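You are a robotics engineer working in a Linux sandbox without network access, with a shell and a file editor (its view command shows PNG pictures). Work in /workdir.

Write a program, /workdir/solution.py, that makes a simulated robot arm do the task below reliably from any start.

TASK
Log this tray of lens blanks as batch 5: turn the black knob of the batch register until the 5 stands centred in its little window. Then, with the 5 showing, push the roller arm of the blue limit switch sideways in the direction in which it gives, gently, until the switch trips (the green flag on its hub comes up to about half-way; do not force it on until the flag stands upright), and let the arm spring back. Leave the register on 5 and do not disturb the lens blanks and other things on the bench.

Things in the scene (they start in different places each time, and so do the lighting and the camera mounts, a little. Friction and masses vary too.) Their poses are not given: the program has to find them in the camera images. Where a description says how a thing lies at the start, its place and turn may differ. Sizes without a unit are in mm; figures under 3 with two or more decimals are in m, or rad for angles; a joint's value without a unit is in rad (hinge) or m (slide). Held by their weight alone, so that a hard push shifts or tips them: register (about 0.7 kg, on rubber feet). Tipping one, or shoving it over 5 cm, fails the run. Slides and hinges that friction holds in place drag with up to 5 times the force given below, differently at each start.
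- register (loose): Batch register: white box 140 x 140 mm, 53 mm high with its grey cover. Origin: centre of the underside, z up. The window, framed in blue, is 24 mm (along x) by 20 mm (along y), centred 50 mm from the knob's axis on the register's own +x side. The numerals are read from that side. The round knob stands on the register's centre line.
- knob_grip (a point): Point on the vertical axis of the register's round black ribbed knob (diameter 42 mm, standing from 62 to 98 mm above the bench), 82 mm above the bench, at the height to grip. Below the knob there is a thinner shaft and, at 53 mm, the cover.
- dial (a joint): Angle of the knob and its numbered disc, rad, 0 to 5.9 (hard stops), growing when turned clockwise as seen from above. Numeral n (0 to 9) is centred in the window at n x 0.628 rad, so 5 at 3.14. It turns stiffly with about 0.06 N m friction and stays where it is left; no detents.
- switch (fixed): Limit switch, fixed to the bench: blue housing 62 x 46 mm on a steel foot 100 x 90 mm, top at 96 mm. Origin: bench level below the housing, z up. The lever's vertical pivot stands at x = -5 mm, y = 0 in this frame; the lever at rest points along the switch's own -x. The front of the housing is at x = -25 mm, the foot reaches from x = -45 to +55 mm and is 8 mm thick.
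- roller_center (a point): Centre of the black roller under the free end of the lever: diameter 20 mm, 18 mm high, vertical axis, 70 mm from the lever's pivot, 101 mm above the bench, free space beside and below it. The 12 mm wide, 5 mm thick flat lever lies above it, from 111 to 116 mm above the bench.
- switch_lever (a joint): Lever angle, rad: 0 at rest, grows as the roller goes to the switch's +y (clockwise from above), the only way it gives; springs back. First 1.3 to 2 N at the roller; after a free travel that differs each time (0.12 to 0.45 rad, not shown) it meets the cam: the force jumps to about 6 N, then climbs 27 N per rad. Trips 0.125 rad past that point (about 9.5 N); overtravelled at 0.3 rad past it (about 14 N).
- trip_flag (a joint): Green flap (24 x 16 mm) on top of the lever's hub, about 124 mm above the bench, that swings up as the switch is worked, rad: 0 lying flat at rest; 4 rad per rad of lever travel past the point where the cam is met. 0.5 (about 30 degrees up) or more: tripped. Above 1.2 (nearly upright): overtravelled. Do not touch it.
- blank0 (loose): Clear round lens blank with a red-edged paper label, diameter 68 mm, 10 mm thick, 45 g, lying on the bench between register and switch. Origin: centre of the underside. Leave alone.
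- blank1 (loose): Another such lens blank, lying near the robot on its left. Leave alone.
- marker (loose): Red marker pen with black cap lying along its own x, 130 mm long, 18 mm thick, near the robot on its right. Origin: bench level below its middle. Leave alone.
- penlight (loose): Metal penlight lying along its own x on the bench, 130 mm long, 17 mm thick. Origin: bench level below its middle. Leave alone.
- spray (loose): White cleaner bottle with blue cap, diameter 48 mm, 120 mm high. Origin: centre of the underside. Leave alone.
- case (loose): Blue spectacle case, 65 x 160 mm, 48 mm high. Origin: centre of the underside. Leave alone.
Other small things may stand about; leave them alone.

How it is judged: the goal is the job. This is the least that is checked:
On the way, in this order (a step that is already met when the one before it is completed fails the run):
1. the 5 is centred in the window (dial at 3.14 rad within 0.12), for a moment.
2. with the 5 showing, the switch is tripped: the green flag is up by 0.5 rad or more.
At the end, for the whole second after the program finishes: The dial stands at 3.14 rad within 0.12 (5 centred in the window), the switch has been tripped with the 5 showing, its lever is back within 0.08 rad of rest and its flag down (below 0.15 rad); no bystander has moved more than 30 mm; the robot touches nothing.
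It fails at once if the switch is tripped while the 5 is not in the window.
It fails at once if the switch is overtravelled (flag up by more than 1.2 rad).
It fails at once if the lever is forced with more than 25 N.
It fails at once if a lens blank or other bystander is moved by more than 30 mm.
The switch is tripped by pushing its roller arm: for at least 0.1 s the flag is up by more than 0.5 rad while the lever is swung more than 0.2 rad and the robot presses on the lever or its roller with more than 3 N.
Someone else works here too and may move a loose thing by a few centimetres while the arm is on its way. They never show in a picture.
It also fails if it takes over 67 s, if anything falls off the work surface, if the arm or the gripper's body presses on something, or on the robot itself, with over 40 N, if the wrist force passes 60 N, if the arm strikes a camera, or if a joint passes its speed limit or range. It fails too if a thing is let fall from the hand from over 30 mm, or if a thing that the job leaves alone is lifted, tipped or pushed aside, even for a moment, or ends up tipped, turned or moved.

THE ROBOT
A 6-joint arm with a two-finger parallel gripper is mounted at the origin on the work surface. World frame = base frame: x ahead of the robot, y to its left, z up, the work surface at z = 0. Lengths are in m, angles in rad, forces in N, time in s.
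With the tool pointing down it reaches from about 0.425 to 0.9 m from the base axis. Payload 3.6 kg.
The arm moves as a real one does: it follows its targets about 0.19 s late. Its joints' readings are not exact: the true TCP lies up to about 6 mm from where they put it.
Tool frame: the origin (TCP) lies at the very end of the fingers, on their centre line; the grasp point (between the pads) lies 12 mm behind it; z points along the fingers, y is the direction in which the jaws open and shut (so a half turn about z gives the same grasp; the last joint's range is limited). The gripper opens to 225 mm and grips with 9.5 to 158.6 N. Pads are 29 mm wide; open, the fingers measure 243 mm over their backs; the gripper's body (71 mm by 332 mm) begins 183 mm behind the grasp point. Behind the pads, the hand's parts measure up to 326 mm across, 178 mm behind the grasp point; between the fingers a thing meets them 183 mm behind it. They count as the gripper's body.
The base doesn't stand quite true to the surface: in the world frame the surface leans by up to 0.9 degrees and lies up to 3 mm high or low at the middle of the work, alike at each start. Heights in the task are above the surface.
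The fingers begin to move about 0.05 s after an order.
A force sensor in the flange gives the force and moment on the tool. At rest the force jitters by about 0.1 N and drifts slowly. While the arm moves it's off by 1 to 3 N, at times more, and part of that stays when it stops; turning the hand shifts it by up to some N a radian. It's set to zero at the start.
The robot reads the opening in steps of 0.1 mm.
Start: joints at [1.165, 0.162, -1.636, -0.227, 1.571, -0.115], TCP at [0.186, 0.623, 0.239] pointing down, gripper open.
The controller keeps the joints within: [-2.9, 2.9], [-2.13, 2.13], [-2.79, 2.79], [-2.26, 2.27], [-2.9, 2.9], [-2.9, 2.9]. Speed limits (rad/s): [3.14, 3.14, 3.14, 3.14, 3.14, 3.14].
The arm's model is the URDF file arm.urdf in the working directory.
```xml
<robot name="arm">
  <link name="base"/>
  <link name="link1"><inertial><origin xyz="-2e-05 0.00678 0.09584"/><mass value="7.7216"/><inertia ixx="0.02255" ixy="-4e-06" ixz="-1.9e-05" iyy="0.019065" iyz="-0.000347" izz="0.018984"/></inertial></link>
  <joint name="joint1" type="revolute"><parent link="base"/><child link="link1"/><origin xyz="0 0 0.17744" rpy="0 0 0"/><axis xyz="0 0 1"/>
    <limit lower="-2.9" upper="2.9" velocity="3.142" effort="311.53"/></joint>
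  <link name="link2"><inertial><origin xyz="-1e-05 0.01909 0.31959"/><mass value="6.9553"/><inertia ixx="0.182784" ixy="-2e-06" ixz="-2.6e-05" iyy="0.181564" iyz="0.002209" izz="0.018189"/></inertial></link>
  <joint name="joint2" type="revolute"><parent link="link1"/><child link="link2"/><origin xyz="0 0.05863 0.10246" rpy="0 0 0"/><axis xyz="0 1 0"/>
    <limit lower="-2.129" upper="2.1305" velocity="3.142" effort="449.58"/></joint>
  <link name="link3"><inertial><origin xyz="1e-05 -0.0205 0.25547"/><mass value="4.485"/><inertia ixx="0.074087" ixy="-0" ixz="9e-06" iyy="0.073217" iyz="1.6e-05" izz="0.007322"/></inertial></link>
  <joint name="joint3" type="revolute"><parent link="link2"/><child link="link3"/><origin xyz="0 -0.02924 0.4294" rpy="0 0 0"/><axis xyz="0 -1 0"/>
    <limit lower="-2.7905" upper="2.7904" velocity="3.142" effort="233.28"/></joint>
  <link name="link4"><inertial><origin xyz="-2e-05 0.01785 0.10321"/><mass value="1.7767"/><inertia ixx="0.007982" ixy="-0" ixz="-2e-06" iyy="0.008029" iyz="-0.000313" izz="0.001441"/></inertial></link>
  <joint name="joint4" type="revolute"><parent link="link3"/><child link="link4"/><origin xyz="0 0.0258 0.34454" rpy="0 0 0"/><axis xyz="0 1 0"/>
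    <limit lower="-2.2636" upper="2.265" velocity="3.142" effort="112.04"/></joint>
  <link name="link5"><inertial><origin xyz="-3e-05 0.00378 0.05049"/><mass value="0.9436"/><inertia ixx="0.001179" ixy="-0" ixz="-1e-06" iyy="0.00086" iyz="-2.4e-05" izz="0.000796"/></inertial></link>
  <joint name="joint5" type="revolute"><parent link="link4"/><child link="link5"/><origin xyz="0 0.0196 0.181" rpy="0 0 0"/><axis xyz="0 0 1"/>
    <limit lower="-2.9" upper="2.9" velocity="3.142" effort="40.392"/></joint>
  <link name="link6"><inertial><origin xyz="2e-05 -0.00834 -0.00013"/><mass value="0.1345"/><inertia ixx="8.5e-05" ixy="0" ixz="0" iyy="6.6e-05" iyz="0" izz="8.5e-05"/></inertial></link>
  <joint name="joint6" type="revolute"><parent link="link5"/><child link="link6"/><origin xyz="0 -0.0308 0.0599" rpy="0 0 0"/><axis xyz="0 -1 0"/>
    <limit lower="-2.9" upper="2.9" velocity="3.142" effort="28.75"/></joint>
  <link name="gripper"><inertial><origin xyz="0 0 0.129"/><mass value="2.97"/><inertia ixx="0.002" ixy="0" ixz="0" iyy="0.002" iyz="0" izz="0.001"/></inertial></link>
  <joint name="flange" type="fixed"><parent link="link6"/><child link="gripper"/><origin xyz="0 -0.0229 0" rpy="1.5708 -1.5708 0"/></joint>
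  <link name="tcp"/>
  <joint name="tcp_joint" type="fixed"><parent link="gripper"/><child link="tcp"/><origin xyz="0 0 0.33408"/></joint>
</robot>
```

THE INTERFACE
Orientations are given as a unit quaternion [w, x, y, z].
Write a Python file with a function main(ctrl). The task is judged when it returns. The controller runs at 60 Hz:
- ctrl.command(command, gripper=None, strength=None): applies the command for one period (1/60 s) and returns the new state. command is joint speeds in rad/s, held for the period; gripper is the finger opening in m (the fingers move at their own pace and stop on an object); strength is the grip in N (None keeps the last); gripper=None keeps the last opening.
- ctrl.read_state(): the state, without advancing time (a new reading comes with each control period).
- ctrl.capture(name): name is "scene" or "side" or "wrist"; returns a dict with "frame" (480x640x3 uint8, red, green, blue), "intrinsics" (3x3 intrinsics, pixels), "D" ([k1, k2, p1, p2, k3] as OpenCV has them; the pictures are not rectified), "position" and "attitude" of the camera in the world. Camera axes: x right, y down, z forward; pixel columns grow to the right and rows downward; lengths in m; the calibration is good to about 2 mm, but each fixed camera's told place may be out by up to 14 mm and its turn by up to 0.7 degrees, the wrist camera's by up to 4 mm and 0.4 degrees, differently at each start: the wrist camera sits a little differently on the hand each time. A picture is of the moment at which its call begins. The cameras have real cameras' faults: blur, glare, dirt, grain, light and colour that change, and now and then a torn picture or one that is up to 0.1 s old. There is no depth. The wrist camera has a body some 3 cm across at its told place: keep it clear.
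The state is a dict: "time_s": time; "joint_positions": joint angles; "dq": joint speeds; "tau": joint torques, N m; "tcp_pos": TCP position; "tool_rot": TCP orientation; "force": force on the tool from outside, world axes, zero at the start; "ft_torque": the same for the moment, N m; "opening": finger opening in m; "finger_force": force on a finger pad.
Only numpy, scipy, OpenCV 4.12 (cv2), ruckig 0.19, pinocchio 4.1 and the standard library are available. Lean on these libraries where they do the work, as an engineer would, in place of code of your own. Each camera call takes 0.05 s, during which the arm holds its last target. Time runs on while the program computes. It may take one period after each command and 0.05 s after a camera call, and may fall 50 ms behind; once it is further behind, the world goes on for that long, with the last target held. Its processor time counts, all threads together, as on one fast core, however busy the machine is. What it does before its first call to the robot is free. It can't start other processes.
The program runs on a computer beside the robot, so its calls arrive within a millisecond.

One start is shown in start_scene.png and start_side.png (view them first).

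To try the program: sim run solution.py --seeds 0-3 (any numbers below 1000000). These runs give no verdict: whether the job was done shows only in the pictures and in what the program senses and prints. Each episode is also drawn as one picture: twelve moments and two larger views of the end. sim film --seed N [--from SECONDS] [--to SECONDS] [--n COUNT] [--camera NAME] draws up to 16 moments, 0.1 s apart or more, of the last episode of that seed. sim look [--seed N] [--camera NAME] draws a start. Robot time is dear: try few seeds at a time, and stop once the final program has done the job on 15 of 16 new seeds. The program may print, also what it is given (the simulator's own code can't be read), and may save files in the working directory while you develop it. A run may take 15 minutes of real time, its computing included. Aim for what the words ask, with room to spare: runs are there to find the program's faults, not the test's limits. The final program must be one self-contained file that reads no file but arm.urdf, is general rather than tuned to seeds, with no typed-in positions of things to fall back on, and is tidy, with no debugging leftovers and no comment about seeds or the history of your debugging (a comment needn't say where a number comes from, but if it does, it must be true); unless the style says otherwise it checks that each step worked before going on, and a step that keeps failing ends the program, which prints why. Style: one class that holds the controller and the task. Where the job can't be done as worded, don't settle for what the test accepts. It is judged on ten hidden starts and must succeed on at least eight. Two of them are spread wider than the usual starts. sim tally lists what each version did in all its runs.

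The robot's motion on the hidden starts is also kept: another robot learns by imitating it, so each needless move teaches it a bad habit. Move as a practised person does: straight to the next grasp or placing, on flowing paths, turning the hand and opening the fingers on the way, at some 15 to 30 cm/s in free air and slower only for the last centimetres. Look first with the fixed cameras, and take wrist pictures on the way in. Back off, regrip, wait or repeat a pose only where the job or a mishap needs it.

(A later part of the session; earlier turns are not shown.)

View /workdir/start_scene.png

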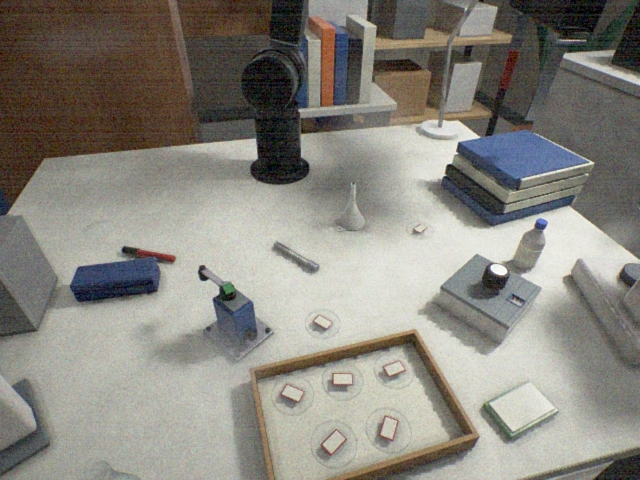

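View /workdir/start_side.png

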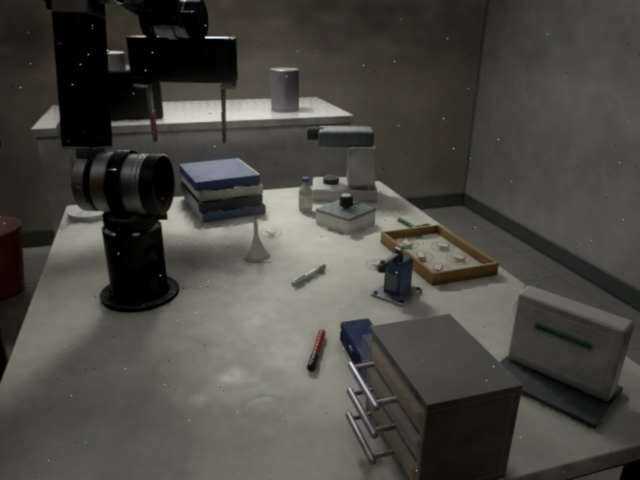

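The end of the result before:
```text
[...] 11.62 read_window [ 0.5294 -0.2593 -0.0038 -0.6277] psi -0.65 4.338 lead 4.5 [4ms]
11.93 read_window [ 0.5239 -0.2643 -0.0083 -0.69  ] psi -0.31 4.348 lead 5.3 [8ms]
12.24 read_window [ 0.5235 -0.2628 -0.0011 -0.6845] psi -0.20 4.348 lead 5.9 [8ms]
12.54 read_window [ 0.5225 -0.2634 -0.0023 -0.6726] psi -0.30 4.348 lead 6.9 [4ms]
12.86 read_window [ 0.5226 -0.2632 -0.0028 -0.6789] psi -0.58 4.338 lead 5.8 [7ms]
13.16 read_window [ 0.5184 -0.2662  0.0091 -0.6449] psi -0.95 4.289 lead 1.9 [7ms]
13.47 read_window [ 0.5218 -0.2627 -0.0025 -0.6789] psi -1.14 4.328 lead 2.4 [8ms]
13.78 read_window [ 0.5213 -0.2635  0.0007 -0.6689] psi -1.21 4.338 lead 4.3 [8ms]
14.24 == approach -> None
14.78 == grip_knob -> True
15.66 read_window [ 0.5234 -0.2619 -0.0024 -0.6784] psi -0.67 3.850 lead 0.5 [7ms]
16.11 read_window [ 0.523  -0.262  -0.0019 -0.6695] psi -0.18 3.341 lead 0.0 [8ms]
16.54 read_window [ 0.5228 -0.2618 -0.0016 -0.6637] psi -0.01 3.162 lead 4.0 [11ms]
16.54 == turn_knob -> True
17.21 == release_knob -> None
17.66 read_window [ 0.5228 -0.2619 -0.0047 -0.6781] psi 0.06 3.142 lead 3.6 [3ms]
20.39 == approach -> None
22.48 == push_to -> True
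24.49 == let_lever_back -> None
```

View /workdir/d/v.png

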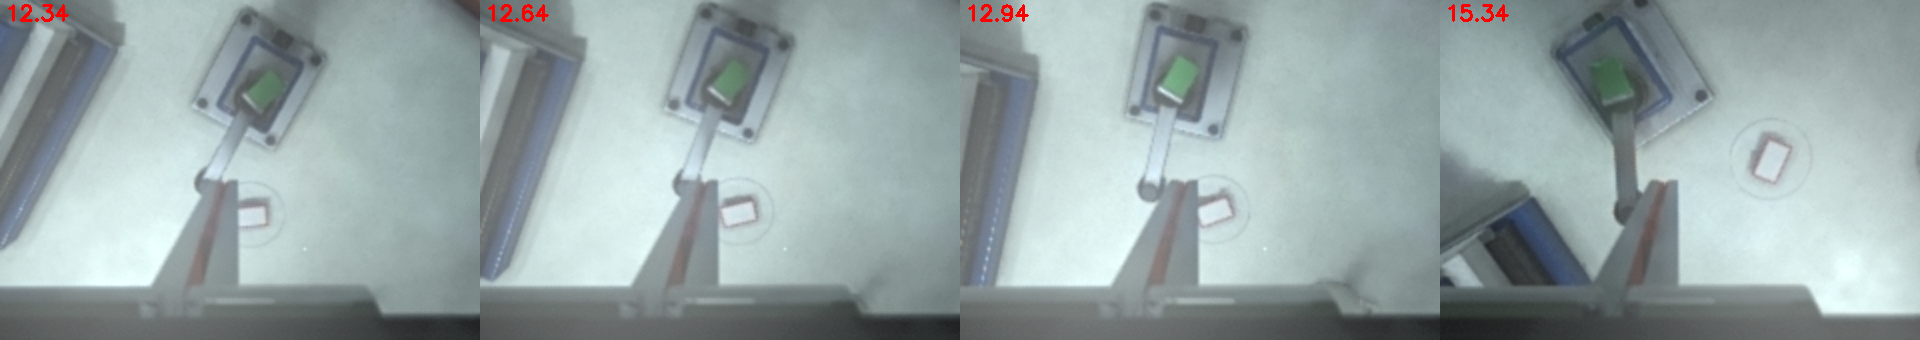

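```bash
cd /workdir; sim run solution.py --seeds 5001-5004; sim film --seed 5001 --from 7 --to 7 --n 1 --camera wrist;  python3 -c "
import cv2,glob,os
f=max(glob.glob('pics/part*'),key=os.path.getmtime);print(f,cv2.imread(f).shape)"
```

```text
seed 5001: ran (17.27 s, 0.12 s of it while the program computed)
  peaks (forces smoothed over 0.04 s; joint_speed as a share of its limit): {'wrist_N': 14.57, 'joint_speed': 0.39}
  printed:
    Done: the register shows 5, and the switch was tripped and has sprung back.
seed 5002: ran (15.16 s, 0.09 s of it while the program computed)
  peaks (forces smoothed over 0.04 s; joint_speed as a share of its limit): {'wrist_N': 21.87, 'joint_speed': 0.43}
  printed:
    Done: the register shows 5, and the switch was tripped and has sprung back.
seed 5003: ran (16.52 s, 0.1 s of it while the program computed)
  peaks (forces smoothed over 0.04 s; joint_speed as a share of its limit): {'wrist_N': 19.45, 'joint_speed': 0.43}
  printed:
    Done: the register shows 5, and the switch was tripped and has sprung back.
seed 5004: ran (18.17 s, 0.1 s of it while the program computed)
  peaks (forces smoothed over 0.04 s; joint_speed as a share of its limit): {'wrist_N': 14.67, 'joint_speed': 0.43}
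  printed:
    Done: the register shows 5, and the switch was tripped and has sprung back.
seed 5001 drawn, picture: /workdir/pics/film_25_5001.png
seed 5002 drawn, picture: /workdir/pics/film_25_5002.png
seed 5003 drawn, picture: /workdir/pics/film_25_5003.png
seed 5004 drawn, picture: /workdir/pics/film_25_5004.png
4 run
picture: /workdir/pics/part_1_5001.png
pics/part_1_5001.png (450, 1200, 3)
```

View /workdir/pics/film_25_5001.png

```bash
cd /workdir; sim run solution.py --seeds 5005-5010 | grep -v drawn
```

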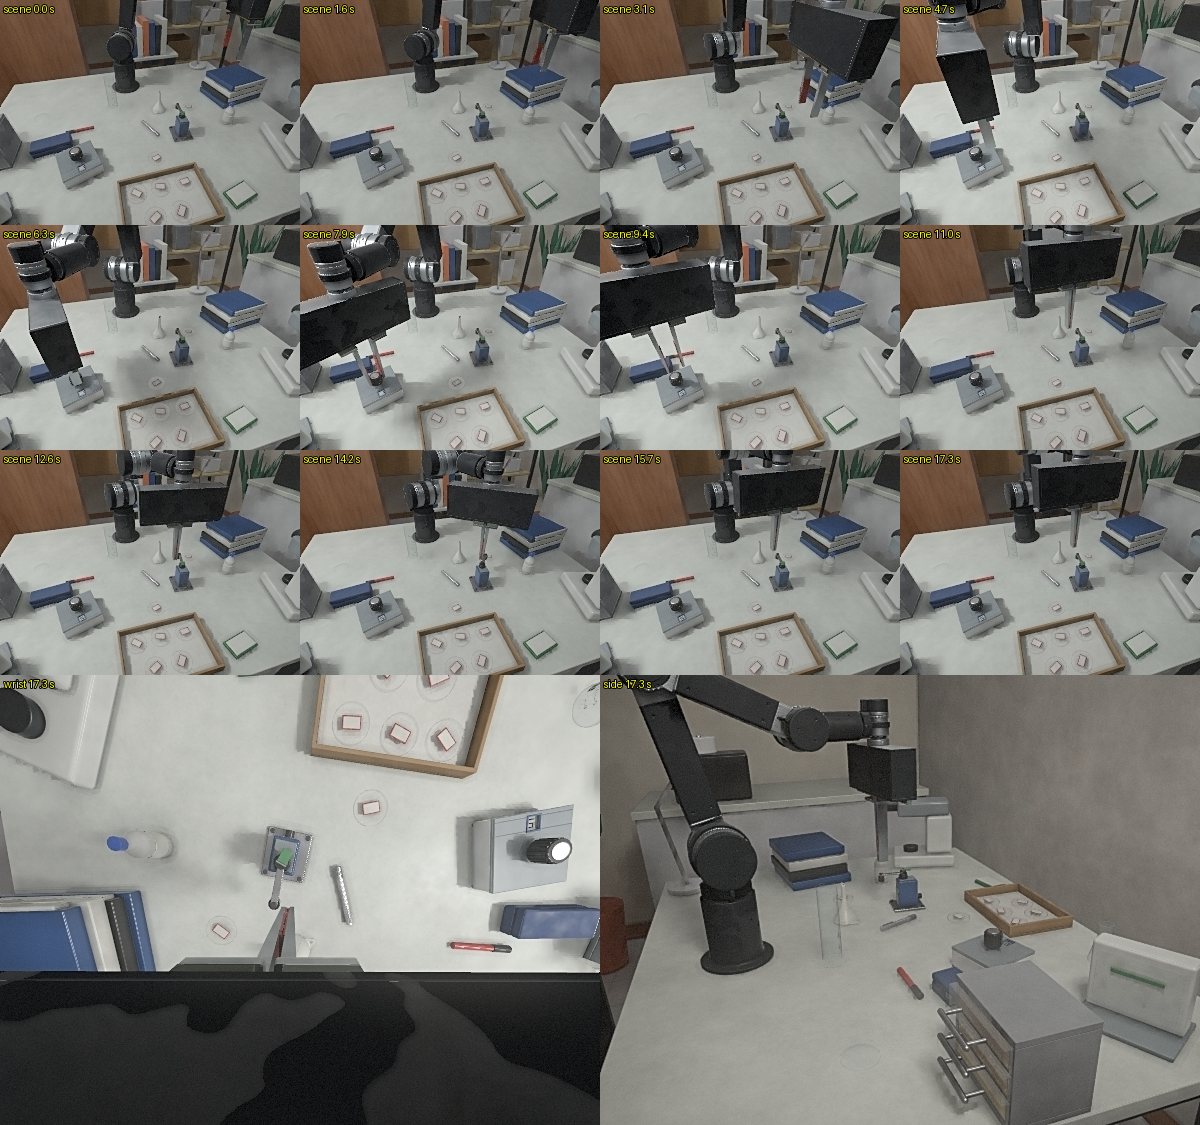

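```text
seed 5005: ran (17.13 s, 0.1 s of it while the program computed)
  peaks (forces smoothed over 0.04 s; joint_speed as a share of its limit): {'wrist_N': 19.87, 'joint_speed': 0.43}
  printed:
    Done: the register shows 5, and the switch was tripped and has sprung back.
seed 5006: ran (15.93 s, 0.1 s of it while the program computed)
  peaks (forces smoothed over 0.04 s; joint_speed as a share of its limit): {'wrist_N': 25.18, 'joint_speed': 0.43}
  printed:
    Done: the register shows 5, and the switch was tripped and has sprung back.
seed 5007: ran (16.17 s, 0.15 s of it while the program computed)
  peaks (forces smoothed over 0.04 s; joint_speed as a share of its limit): {'wrist_N': 18.38, 'joint_speed': 0.43}
  printed:
    Done: the register shows 5, and the switch was tripped and has sprung back.
seed 5008: ran (15.3 s, 0.05 s of it while the program computed)
  peaks (forces smoothed over 0.04 s; joint_speed as a share of its limit): {'wrist_N': 20.98, 'joint_speed': 0.43}
  printed:
    Done: the register shows 5, and the switch was tripped and has sprung back.
seed 5009: ran (17.39 s, 0.16 s of it while the program computed)
  peaks (forces smoothed over 0.04 s; joint_speed as a share of its limit): {'wrist_N': 28.41, 'joint_speed': 0.43}
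  printed:
    Done: the register shows 5, and the switch was tripped and has sprung back.
seed 5010: ran (18.62 s, 0.16 s of it while the program computed)
  peaks (forces smoothed over 0.04 s; joint_speed as a share of its limit): {'wrist_N': 23.81, 'joint_speed': 0.43}
  printed:
    Done: the register shows 5, and the switch was tripped and has sprung back.
6 run
```

```bash
cd /workdir; sim run solution.py --seeds 5011-5016 | grep -v drawn | tee d/last.txt; cat > ver.py <<'E'
import subprocess,re,cv2,numpy as np
T=dict(zip(range(5001,5011),(17.27,15.16,16.52,18.17,17.13,15.93,16.17,15.3,17.39,18.62)))
for m in re.finditer(r'seed (\d+): ran \(([\d.]+) s',open('d/last.txt').read()):T[int(m[1])]=float(m[2])
def film(s,a,b,n,c):
    o=subprocess.run(f'sim film --seed {s} --from {a:.2f} --to {b:.2f} --n {n} --camera {c}',shell=True,capture_output=True,text=True).stdout
    im=cv2.imread(o.split()[-1]);return [im[i//2*450:i//2*450+450,i%2*600:i%2*600+600] for i in range(n)]
rows=[]
for s,t in T.items():
    w=film(s,t-8.7,t-7.5,4,'wrist');c=[cv2.resize(x[170:300,215:345],(260,260),interpolation=cv2.INTER_CUBIC) for x in w]
    a,b=film(s,t-2.85,t,2,'scene');e=b.astype(int);g=cv2.GaussianBlur((e[...,1]-np.maximum(e[...,0],e[...,2])).astype(np.float32),(0,0),2.5);g[:170]=0;g[325:]=0;g[:,520:]=0
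    y,x=np.unravel_index(g.argmax(),g.shape)
    c+=[cv2.resize(i[y-28:y+24,x-26:x+26],(260,260),interpolation=cv2.INTER_CUBIC) for i in(a,b)]
    r=np.hstack(c);cv2.putText(r,str(s),(4,22),0,.8,(0,0,255),2);rows.append(r)
cv2.imwrite('d/v.png',np.vstack(rows[:8]));cv2.imwrite('d/v2.png',np.vstack(rows[8:]))
E
python3 ver.py; sim tally | tail -3
```

View /workdir/d/v.png

View /workdir/d/v2.png

```text
seed 5011: ran (15.32 s, 0.12 s of it while the program computed)
  peaks (forces smoothed over 0.04 s; joint_speed as a share of its limit): {'wrist_N': 17.71, 'joint_speed': 0.43}
  printed:
    Done: the register shows 5, and the switch was tripped and has sprung back.
seed 5012: ran (16.95 s, 0.08 s of it while the program computed)
  peaks (forces smoothed over 0.04 s; joint_speed as a share of its limit): {'wrist_N': 20.11, 'joint_speed': 0.41}
  printed:
    Done: the register shows 5, and the switch was tripped and has sprung back.
seed 5013: ran (15.47 s, 0.12 s of it while the program computed)
  peaks (forces smoothed over 0.04 s; joint_speed as a share of its limit): {'wrist_N': 21.42, 'joint_speed': 0.43}
  printed:
    Done: the register shows 5, and the switch was tripped and has sprung back.
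seed 5014: ran (15.68 s, 0.1 s of it while the program computed)
  peaks (forces smoothed over 0.04 s; joint_speed as a share of its limit): {'wrist_N': 21.85, 'joint_speed': 0.43}
  printed:
    Done: the register shows 5, and the switch was tripped and has sprung back.
seed 5015: ran (17.21 s, 0.12 s of it while the program computed)
  peaks (forces smoothed over 0.04 s; joint_speed as a share of its limit): {'wrist_N': 19.7, 'joint_speed': 0.43}
  printed:
    Done: the register shows 5, and the switch was tripped and has sprung back.
seed 5016: ran (17.2 s, 0.18 s of it while the program computed)
  peaks (forces smoothed over 0.04 s; joint_speed as a share of its limit): {'wrist_N': 29.58, 'joint_speed': 0.39}
  printed:
    Done: the register shows 5, and the switch was tripped and has sprung back.
6 run
version 9, fb.py: 1 runs, on seeds 27; peak wrist force 32 N, highest fall 0 mm, largest shift of a thing to be left alone 0 mm
version 10, fb2.py: 1 runs, on seeds 27; peak wrist force 22 N, highest fall 0 mm, largest shift of a thing to be left alone 0 mm
version 11, solution.py as it stands: 16 runs, on seeds 5001-5016; peak wrist force 30 N, highest fall 0 mm, largest shift of a thing to be left alone 0 mm
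```

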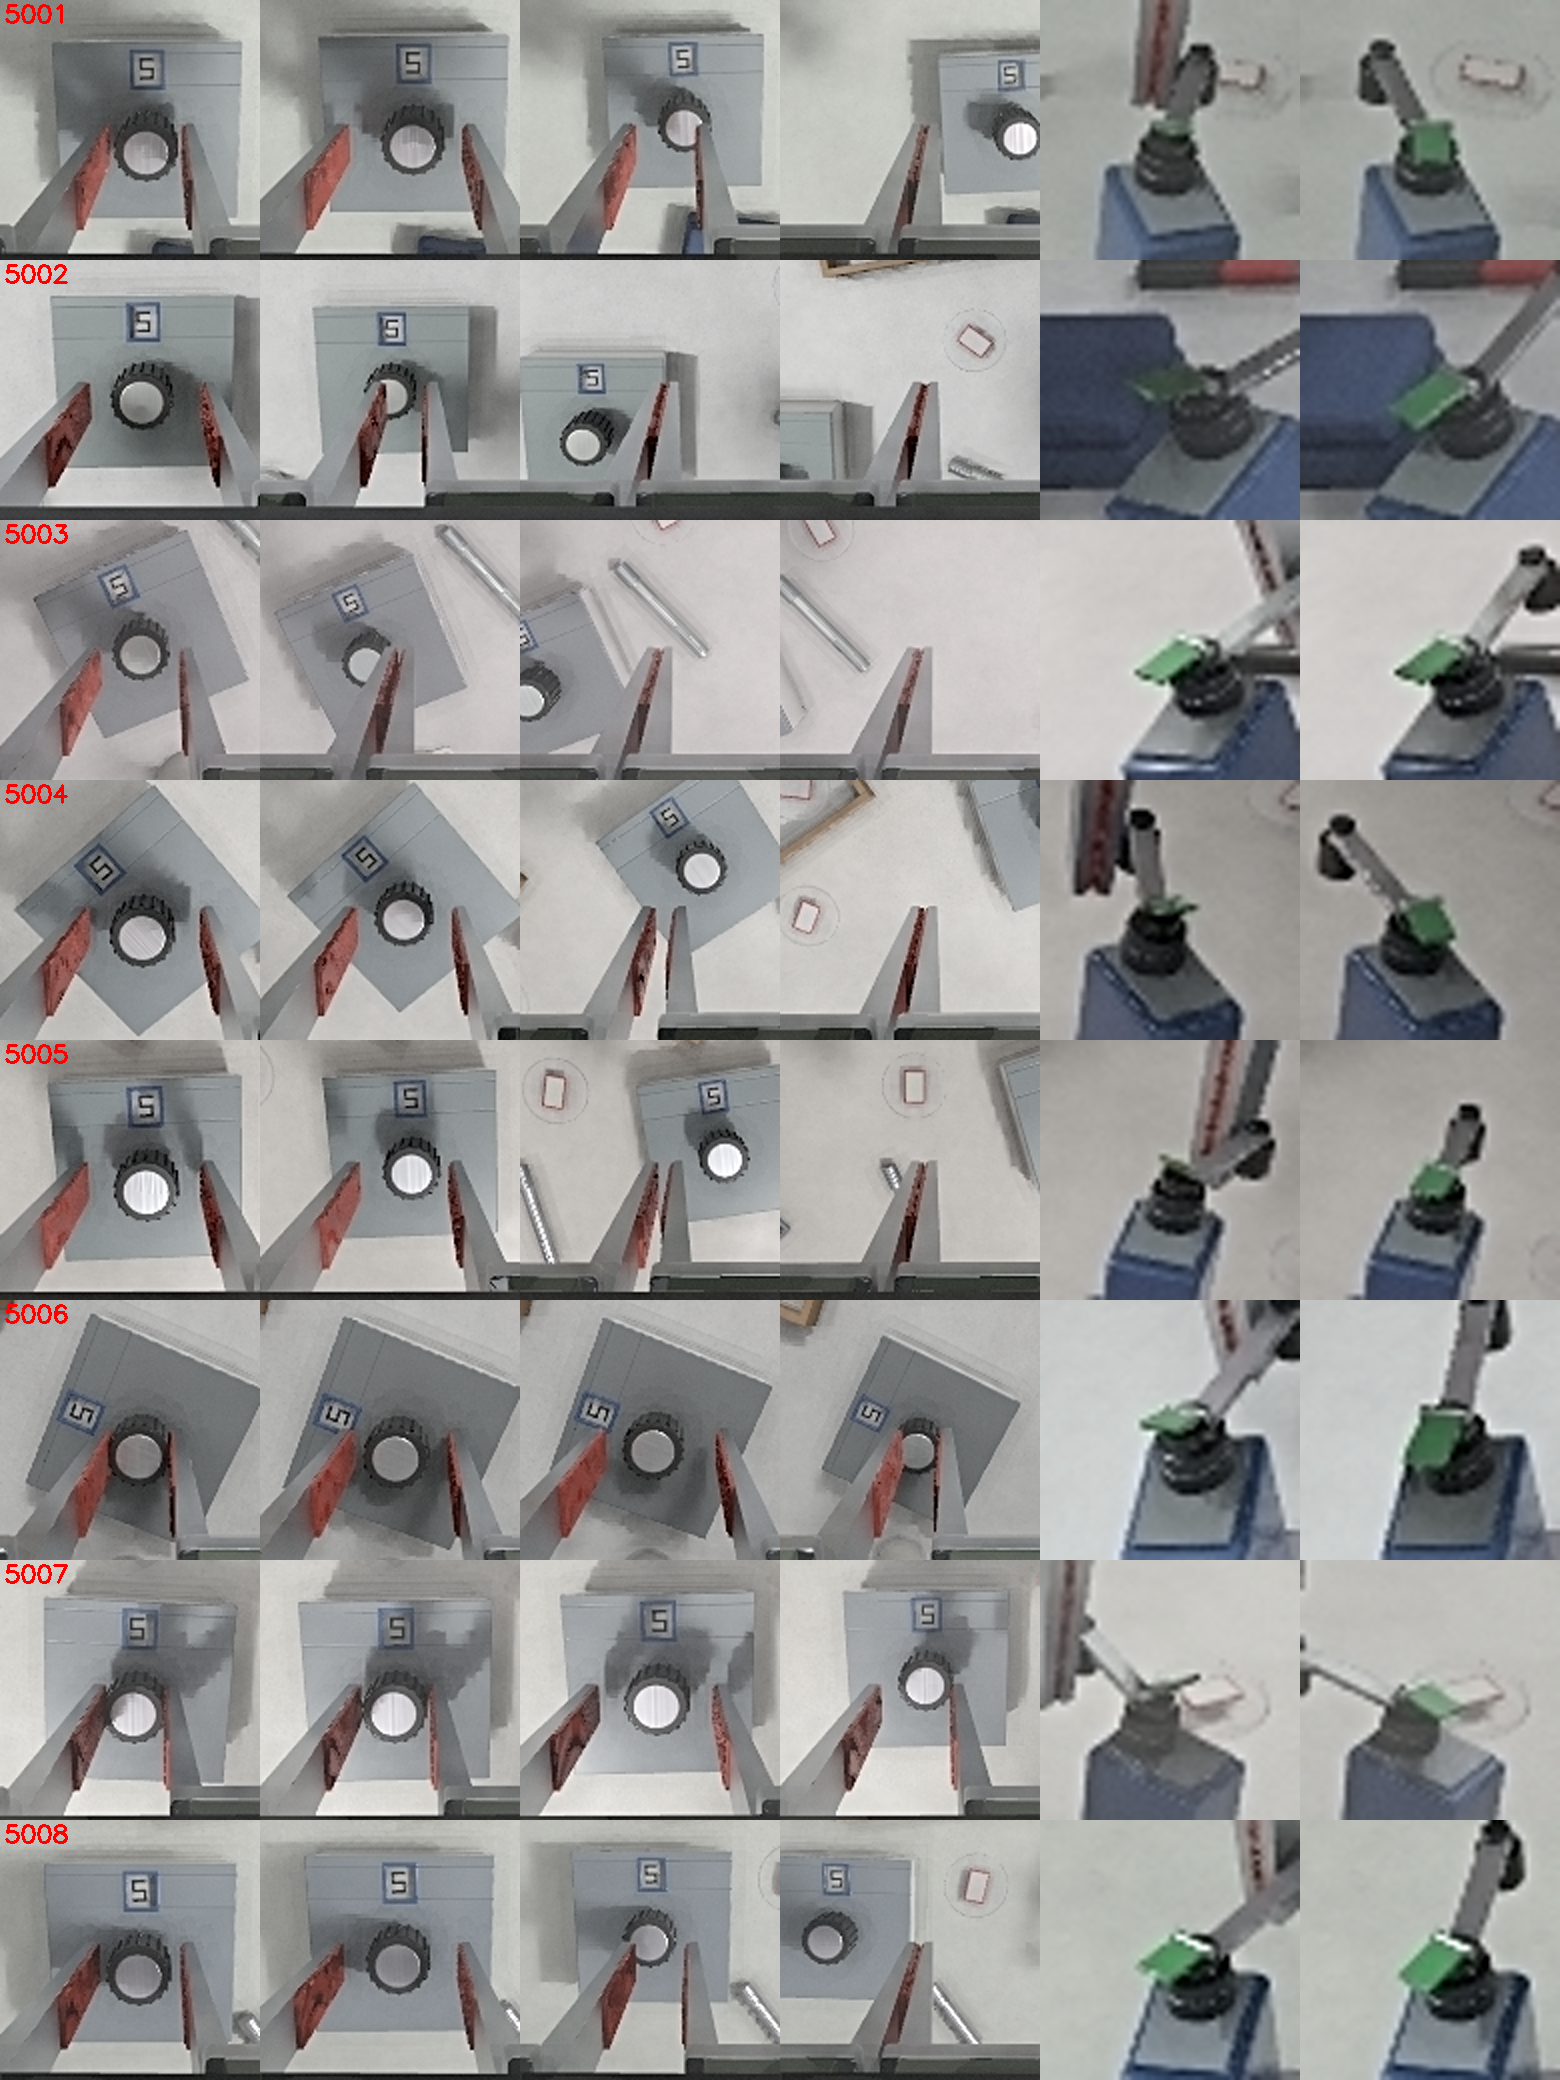

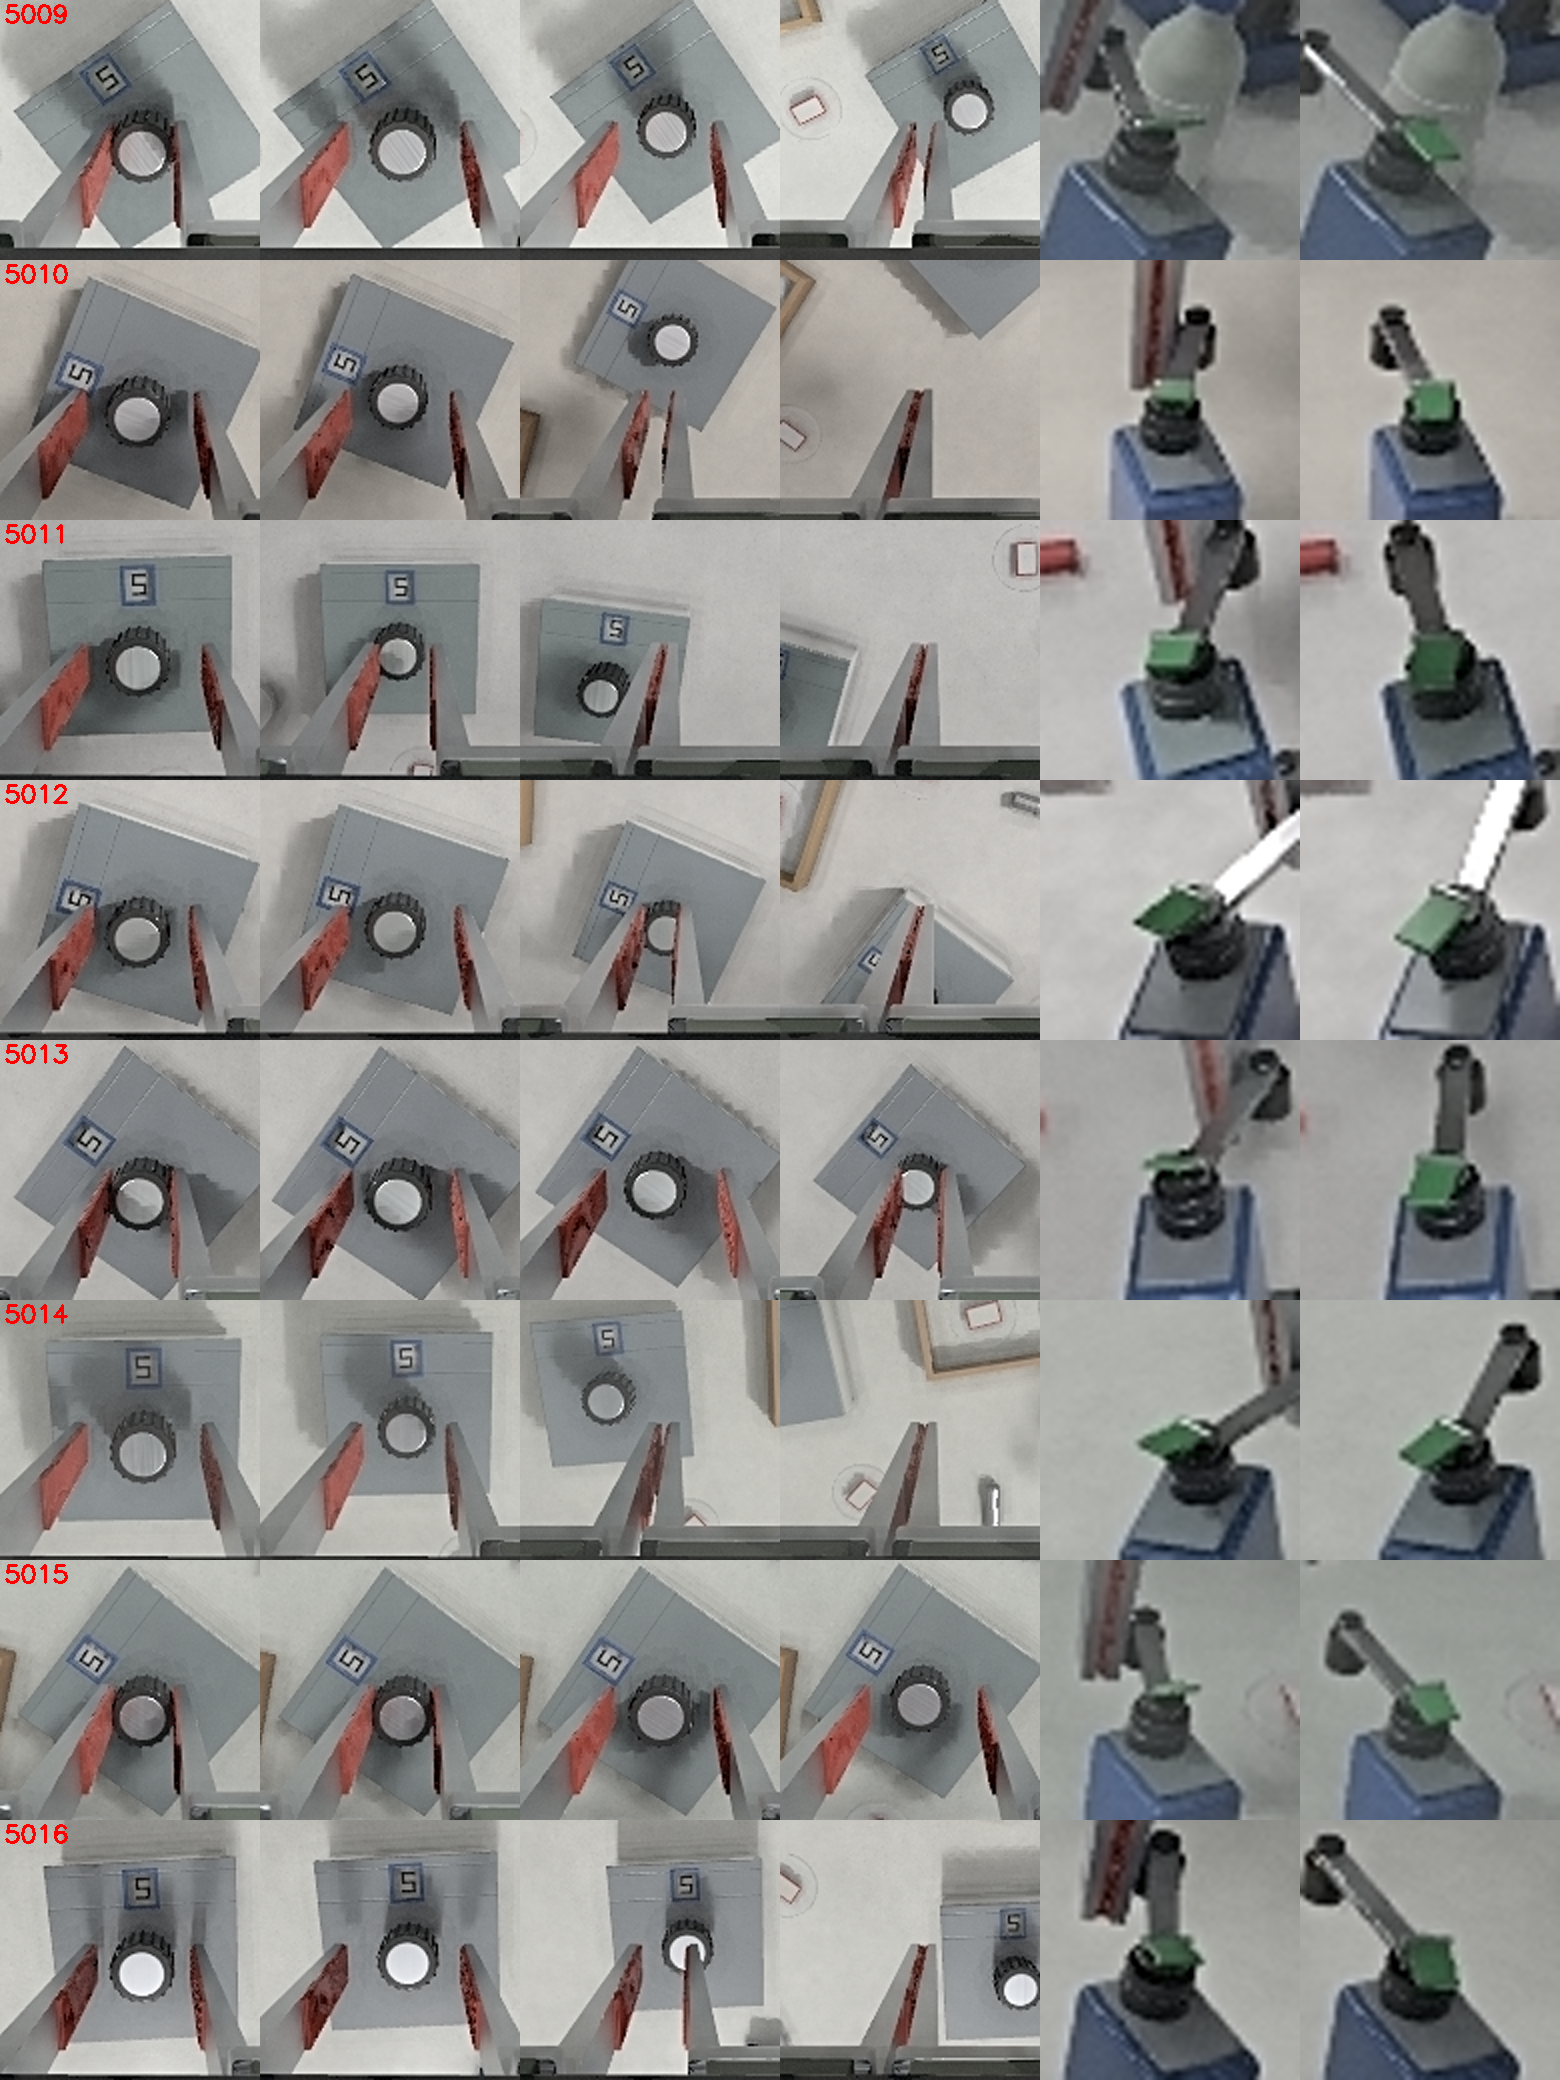

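```bash
cd /workdir; python3 - <<'E'
src=open('ver.py').read().split('rows=[]')[0];exec(src)
rows=[]
for s in (5002,5003,5008,5010,5011,5012,5014,5016):
    t=T[s];fr=film(s,t-3.6,t-3.15,4,'scene')+film(s,t-3.0,t-2.55,4,'scene')
    e=fr[0].astype(int);b=film(s,t-.1,t,2,'scene')[1];e=b.astype(int);g=cv2.GaussianBlur((e[...,1]-np.maximum(e[...,0],e[...,2])).astype(np.float32),(0,0),2.5);g[:170]=0;g[325:]=0;g[:,520:]=0
    y,x=np.unravel_index(g.argmax(),g.shape)
    r=np.hstack([cv2.resize(i[y-22:y+18,x-20:x+20],(200,200),interpolation=cv2.INTER_CUBIC) for i in fr+[b]]);cv2.putText(r,str(s),(4,22),0,.8,(0,0,255),2);rows.append(r)
cv2.imwrite('d/v.png',np.vstack(rows))
E
```

View /workdir/d/v.png

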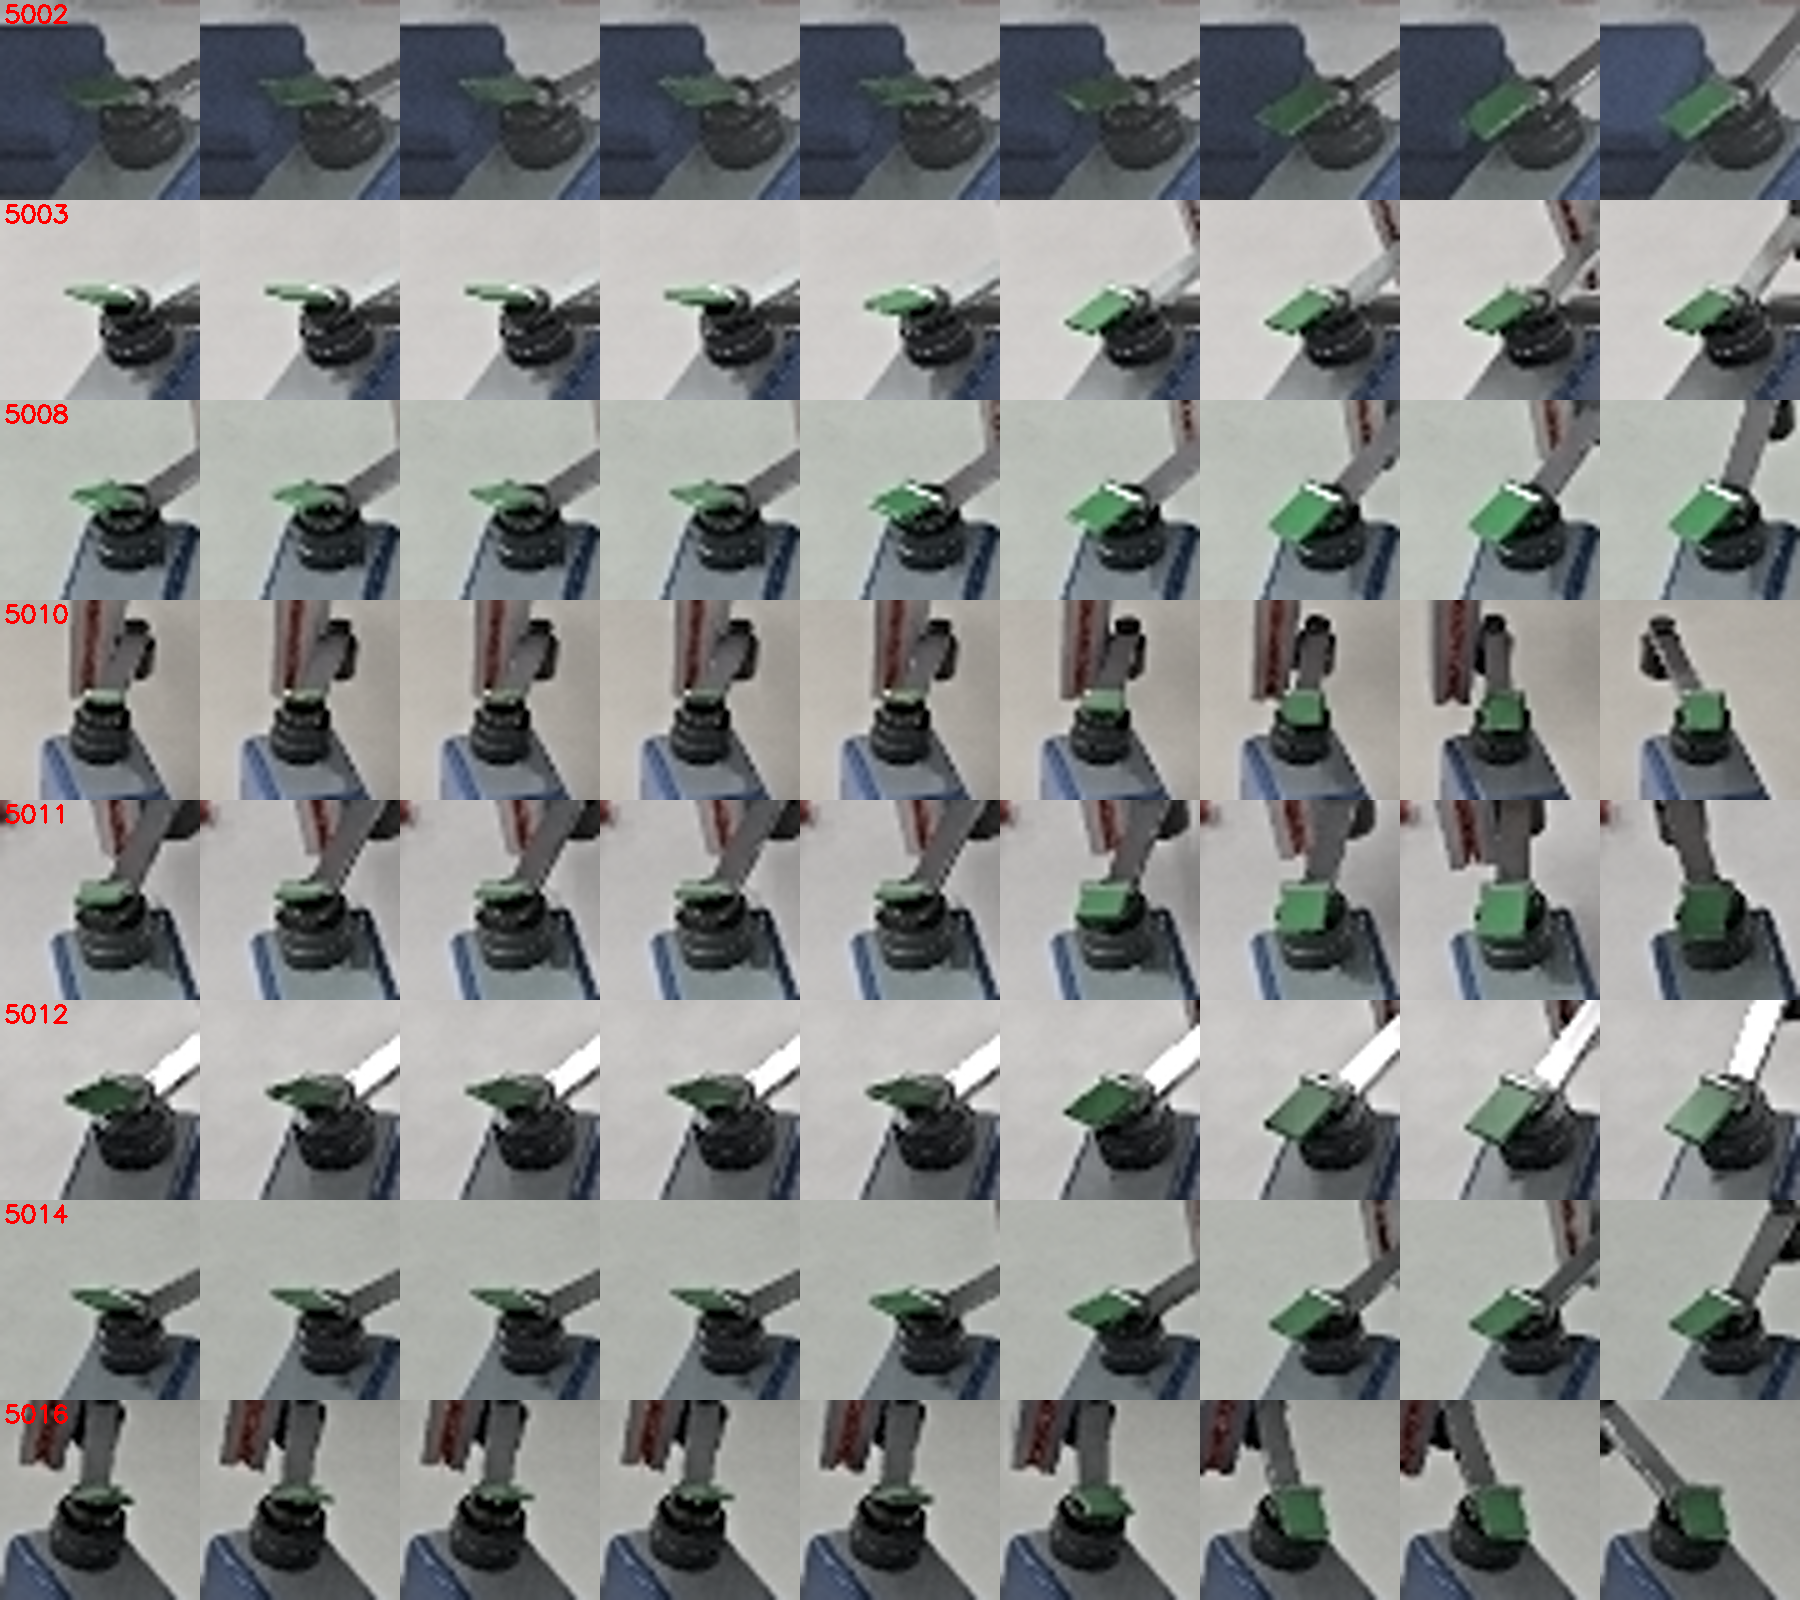

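```bash
cd /workdir; python3 - <<'E'
import ast,re
s=open('solution.py').read();t=ast.parse(s)
names={n.id for x in t.body if isinstance(x,ast.Assign) for n in ast.walk(x.targets[0]) if isinstance(n,ast.Name)}|{n.name for n in ast.walk(t) if isinstance(n,ast.FunctionDef)}
print('unused:',[n for n in names if len(re.findall(r'\b%s\b'%n,s))<2],'lines',s.count('\n'),'seed' in s.lower())
E
sed -n 1,62p solution.py; mkdir -p dev && mv cap.py ex*.py t[0-9].py v.py vis.py lib.py mk.py dev.py fa.py fb*.py show.py sm.py pv.py disp.py ver.py d dev/; ls; sim tally | tail -1
```

```text
unused: ['main', '__init__'] lines 758 False
"""Set the batch register to 5, then trip the limit switch.

The scene camera finds both things; the wrist camera, whose mounting is corrected from its view
of the finger pads, tracks them on the way in. The knob is pressed down while it is turned, so
that the register stays put, and the numerals are read as they pass the window. The lever is
pushed along its arc under force control, and the flag is checked in a wrist picture.

Poses are (x, y, z, yaw); the tool always points down. Units are m, rad, N and s.
"""
from collections import deque, namedtuple

import cv2
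import numpy as np
import pinocchio as pin
import ruckig
from scipy.spatial.transform import Rotation

PERIOD = 1 / 60

# The register, about its knob's axis.
COVER_Z, COVER_HALF, DISC_Z = 0.053, 0.0705, 0.049
KNOB_RADIUS, KNOB_BOTTOM, KNOB_TOP, CAP_RADIUS = 0.021, 0.062, 0.098, 0.016
WINDOW_X, WINDOW_HALF, FRAME_WIDTH = 0.050, np.array([0.012, 0.010]), 0.003
NUMERAL_HALF, NUMERAL_PITCH = (0.0044, 0.007), np.pi / 5
DIAL_GOAL, DIAL_STOP, DIAL_TOLERANCE = 5 * NUMERAL_PITCH, 5.9, 0.04

# The switch, about its lever's pivot.
LEVER_LENGTH, ROLLER_RADIUS = 0.070, 0.010
FLAG_Z, FLAG_HINGE, FLAG_LENGTH, FLAG_HALF_WIDTH = 0.124, 0.0, 0.024, 0.008

# The fingers, and their red pads as the wrist camera sees them.
FINGER_HALF_WIDTH, TIP_THICKNESS = 0.0145, 0.007
PAD_SIDES, PAD_LENGTH, PAD_INSET, PAD_THICKNESS = (-0.0132, 0.0158), 0.083, 0.0015, 0.002

# How the job is done.
CRUISE_SPEED, CRUISE_Z, GRIP_Z, PUSH_Z = 0.28, 0.170, 0.073, 0.085
TRAVEL_SPEEDS = (0.15, 0.6, 0.15, 1.4)  # Radius, bearing, height, yaw.
OPEN, GRIP_FORCE = 0.080, 45.0
PRESS_RANGE, PRESS_GAIN = (13.0, 20.0), 4e-4
TWIST_RANGE = (-1.65, 1.5)  # Hand headings, from the register's, that keep the window in sight.
YAW_RANGE = (-2.9, 2.6)  # Hand headings, from the bearing, that the last joint reaches.
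STANDOFF, FULL_SWING = -0.21, 0.95  # Angles of the pushing finger about the lever's pivot.
CAM_FORCE, TRIP_FORCES, PUSH_STIFFNESS = 4.5, (11.0, 12.0), 22.0
FLAG_TRIPPED, LEVER_AT_REST = 0.5, 0.08
FAINT_FIT, WEAK_FIT, SURE_FIT = 0.13, 0.16, 0.2  # Outline scores.
CLOSE_STEPS = (0.002, 0.002, 0.004, 0.03)
ATTEMPTS = 3

# Picture channels, from the logarithms of red, green and blue: darkness and three tints.
DARK, BLUE, GREEN, RED = range(4)
CHANNEL_MIX = np.float32([[-0.33, -0.34, -0.33], [-1, 0, 1], [-0.5, 1, -0.5], [1, -0.7, -0.3]])

View = namedtuple("View", "channels sheet origin projection state")
Planner = namedtuple("Planner", "generator input output")


class StepFailed(Exception):
    """A step of the job could not be done."""


# ---------------------------------------------------------------------------------- geometry

arm.urdf
dev
pics
solution.py
start_scene.png
start_side.png
version 11, solution.py as it stands: 16 runs, on seeds 5001-5016; peak wrist force 30 N, highest fall 0 mm, largest shift of a thing to be left alone 0 mm
```

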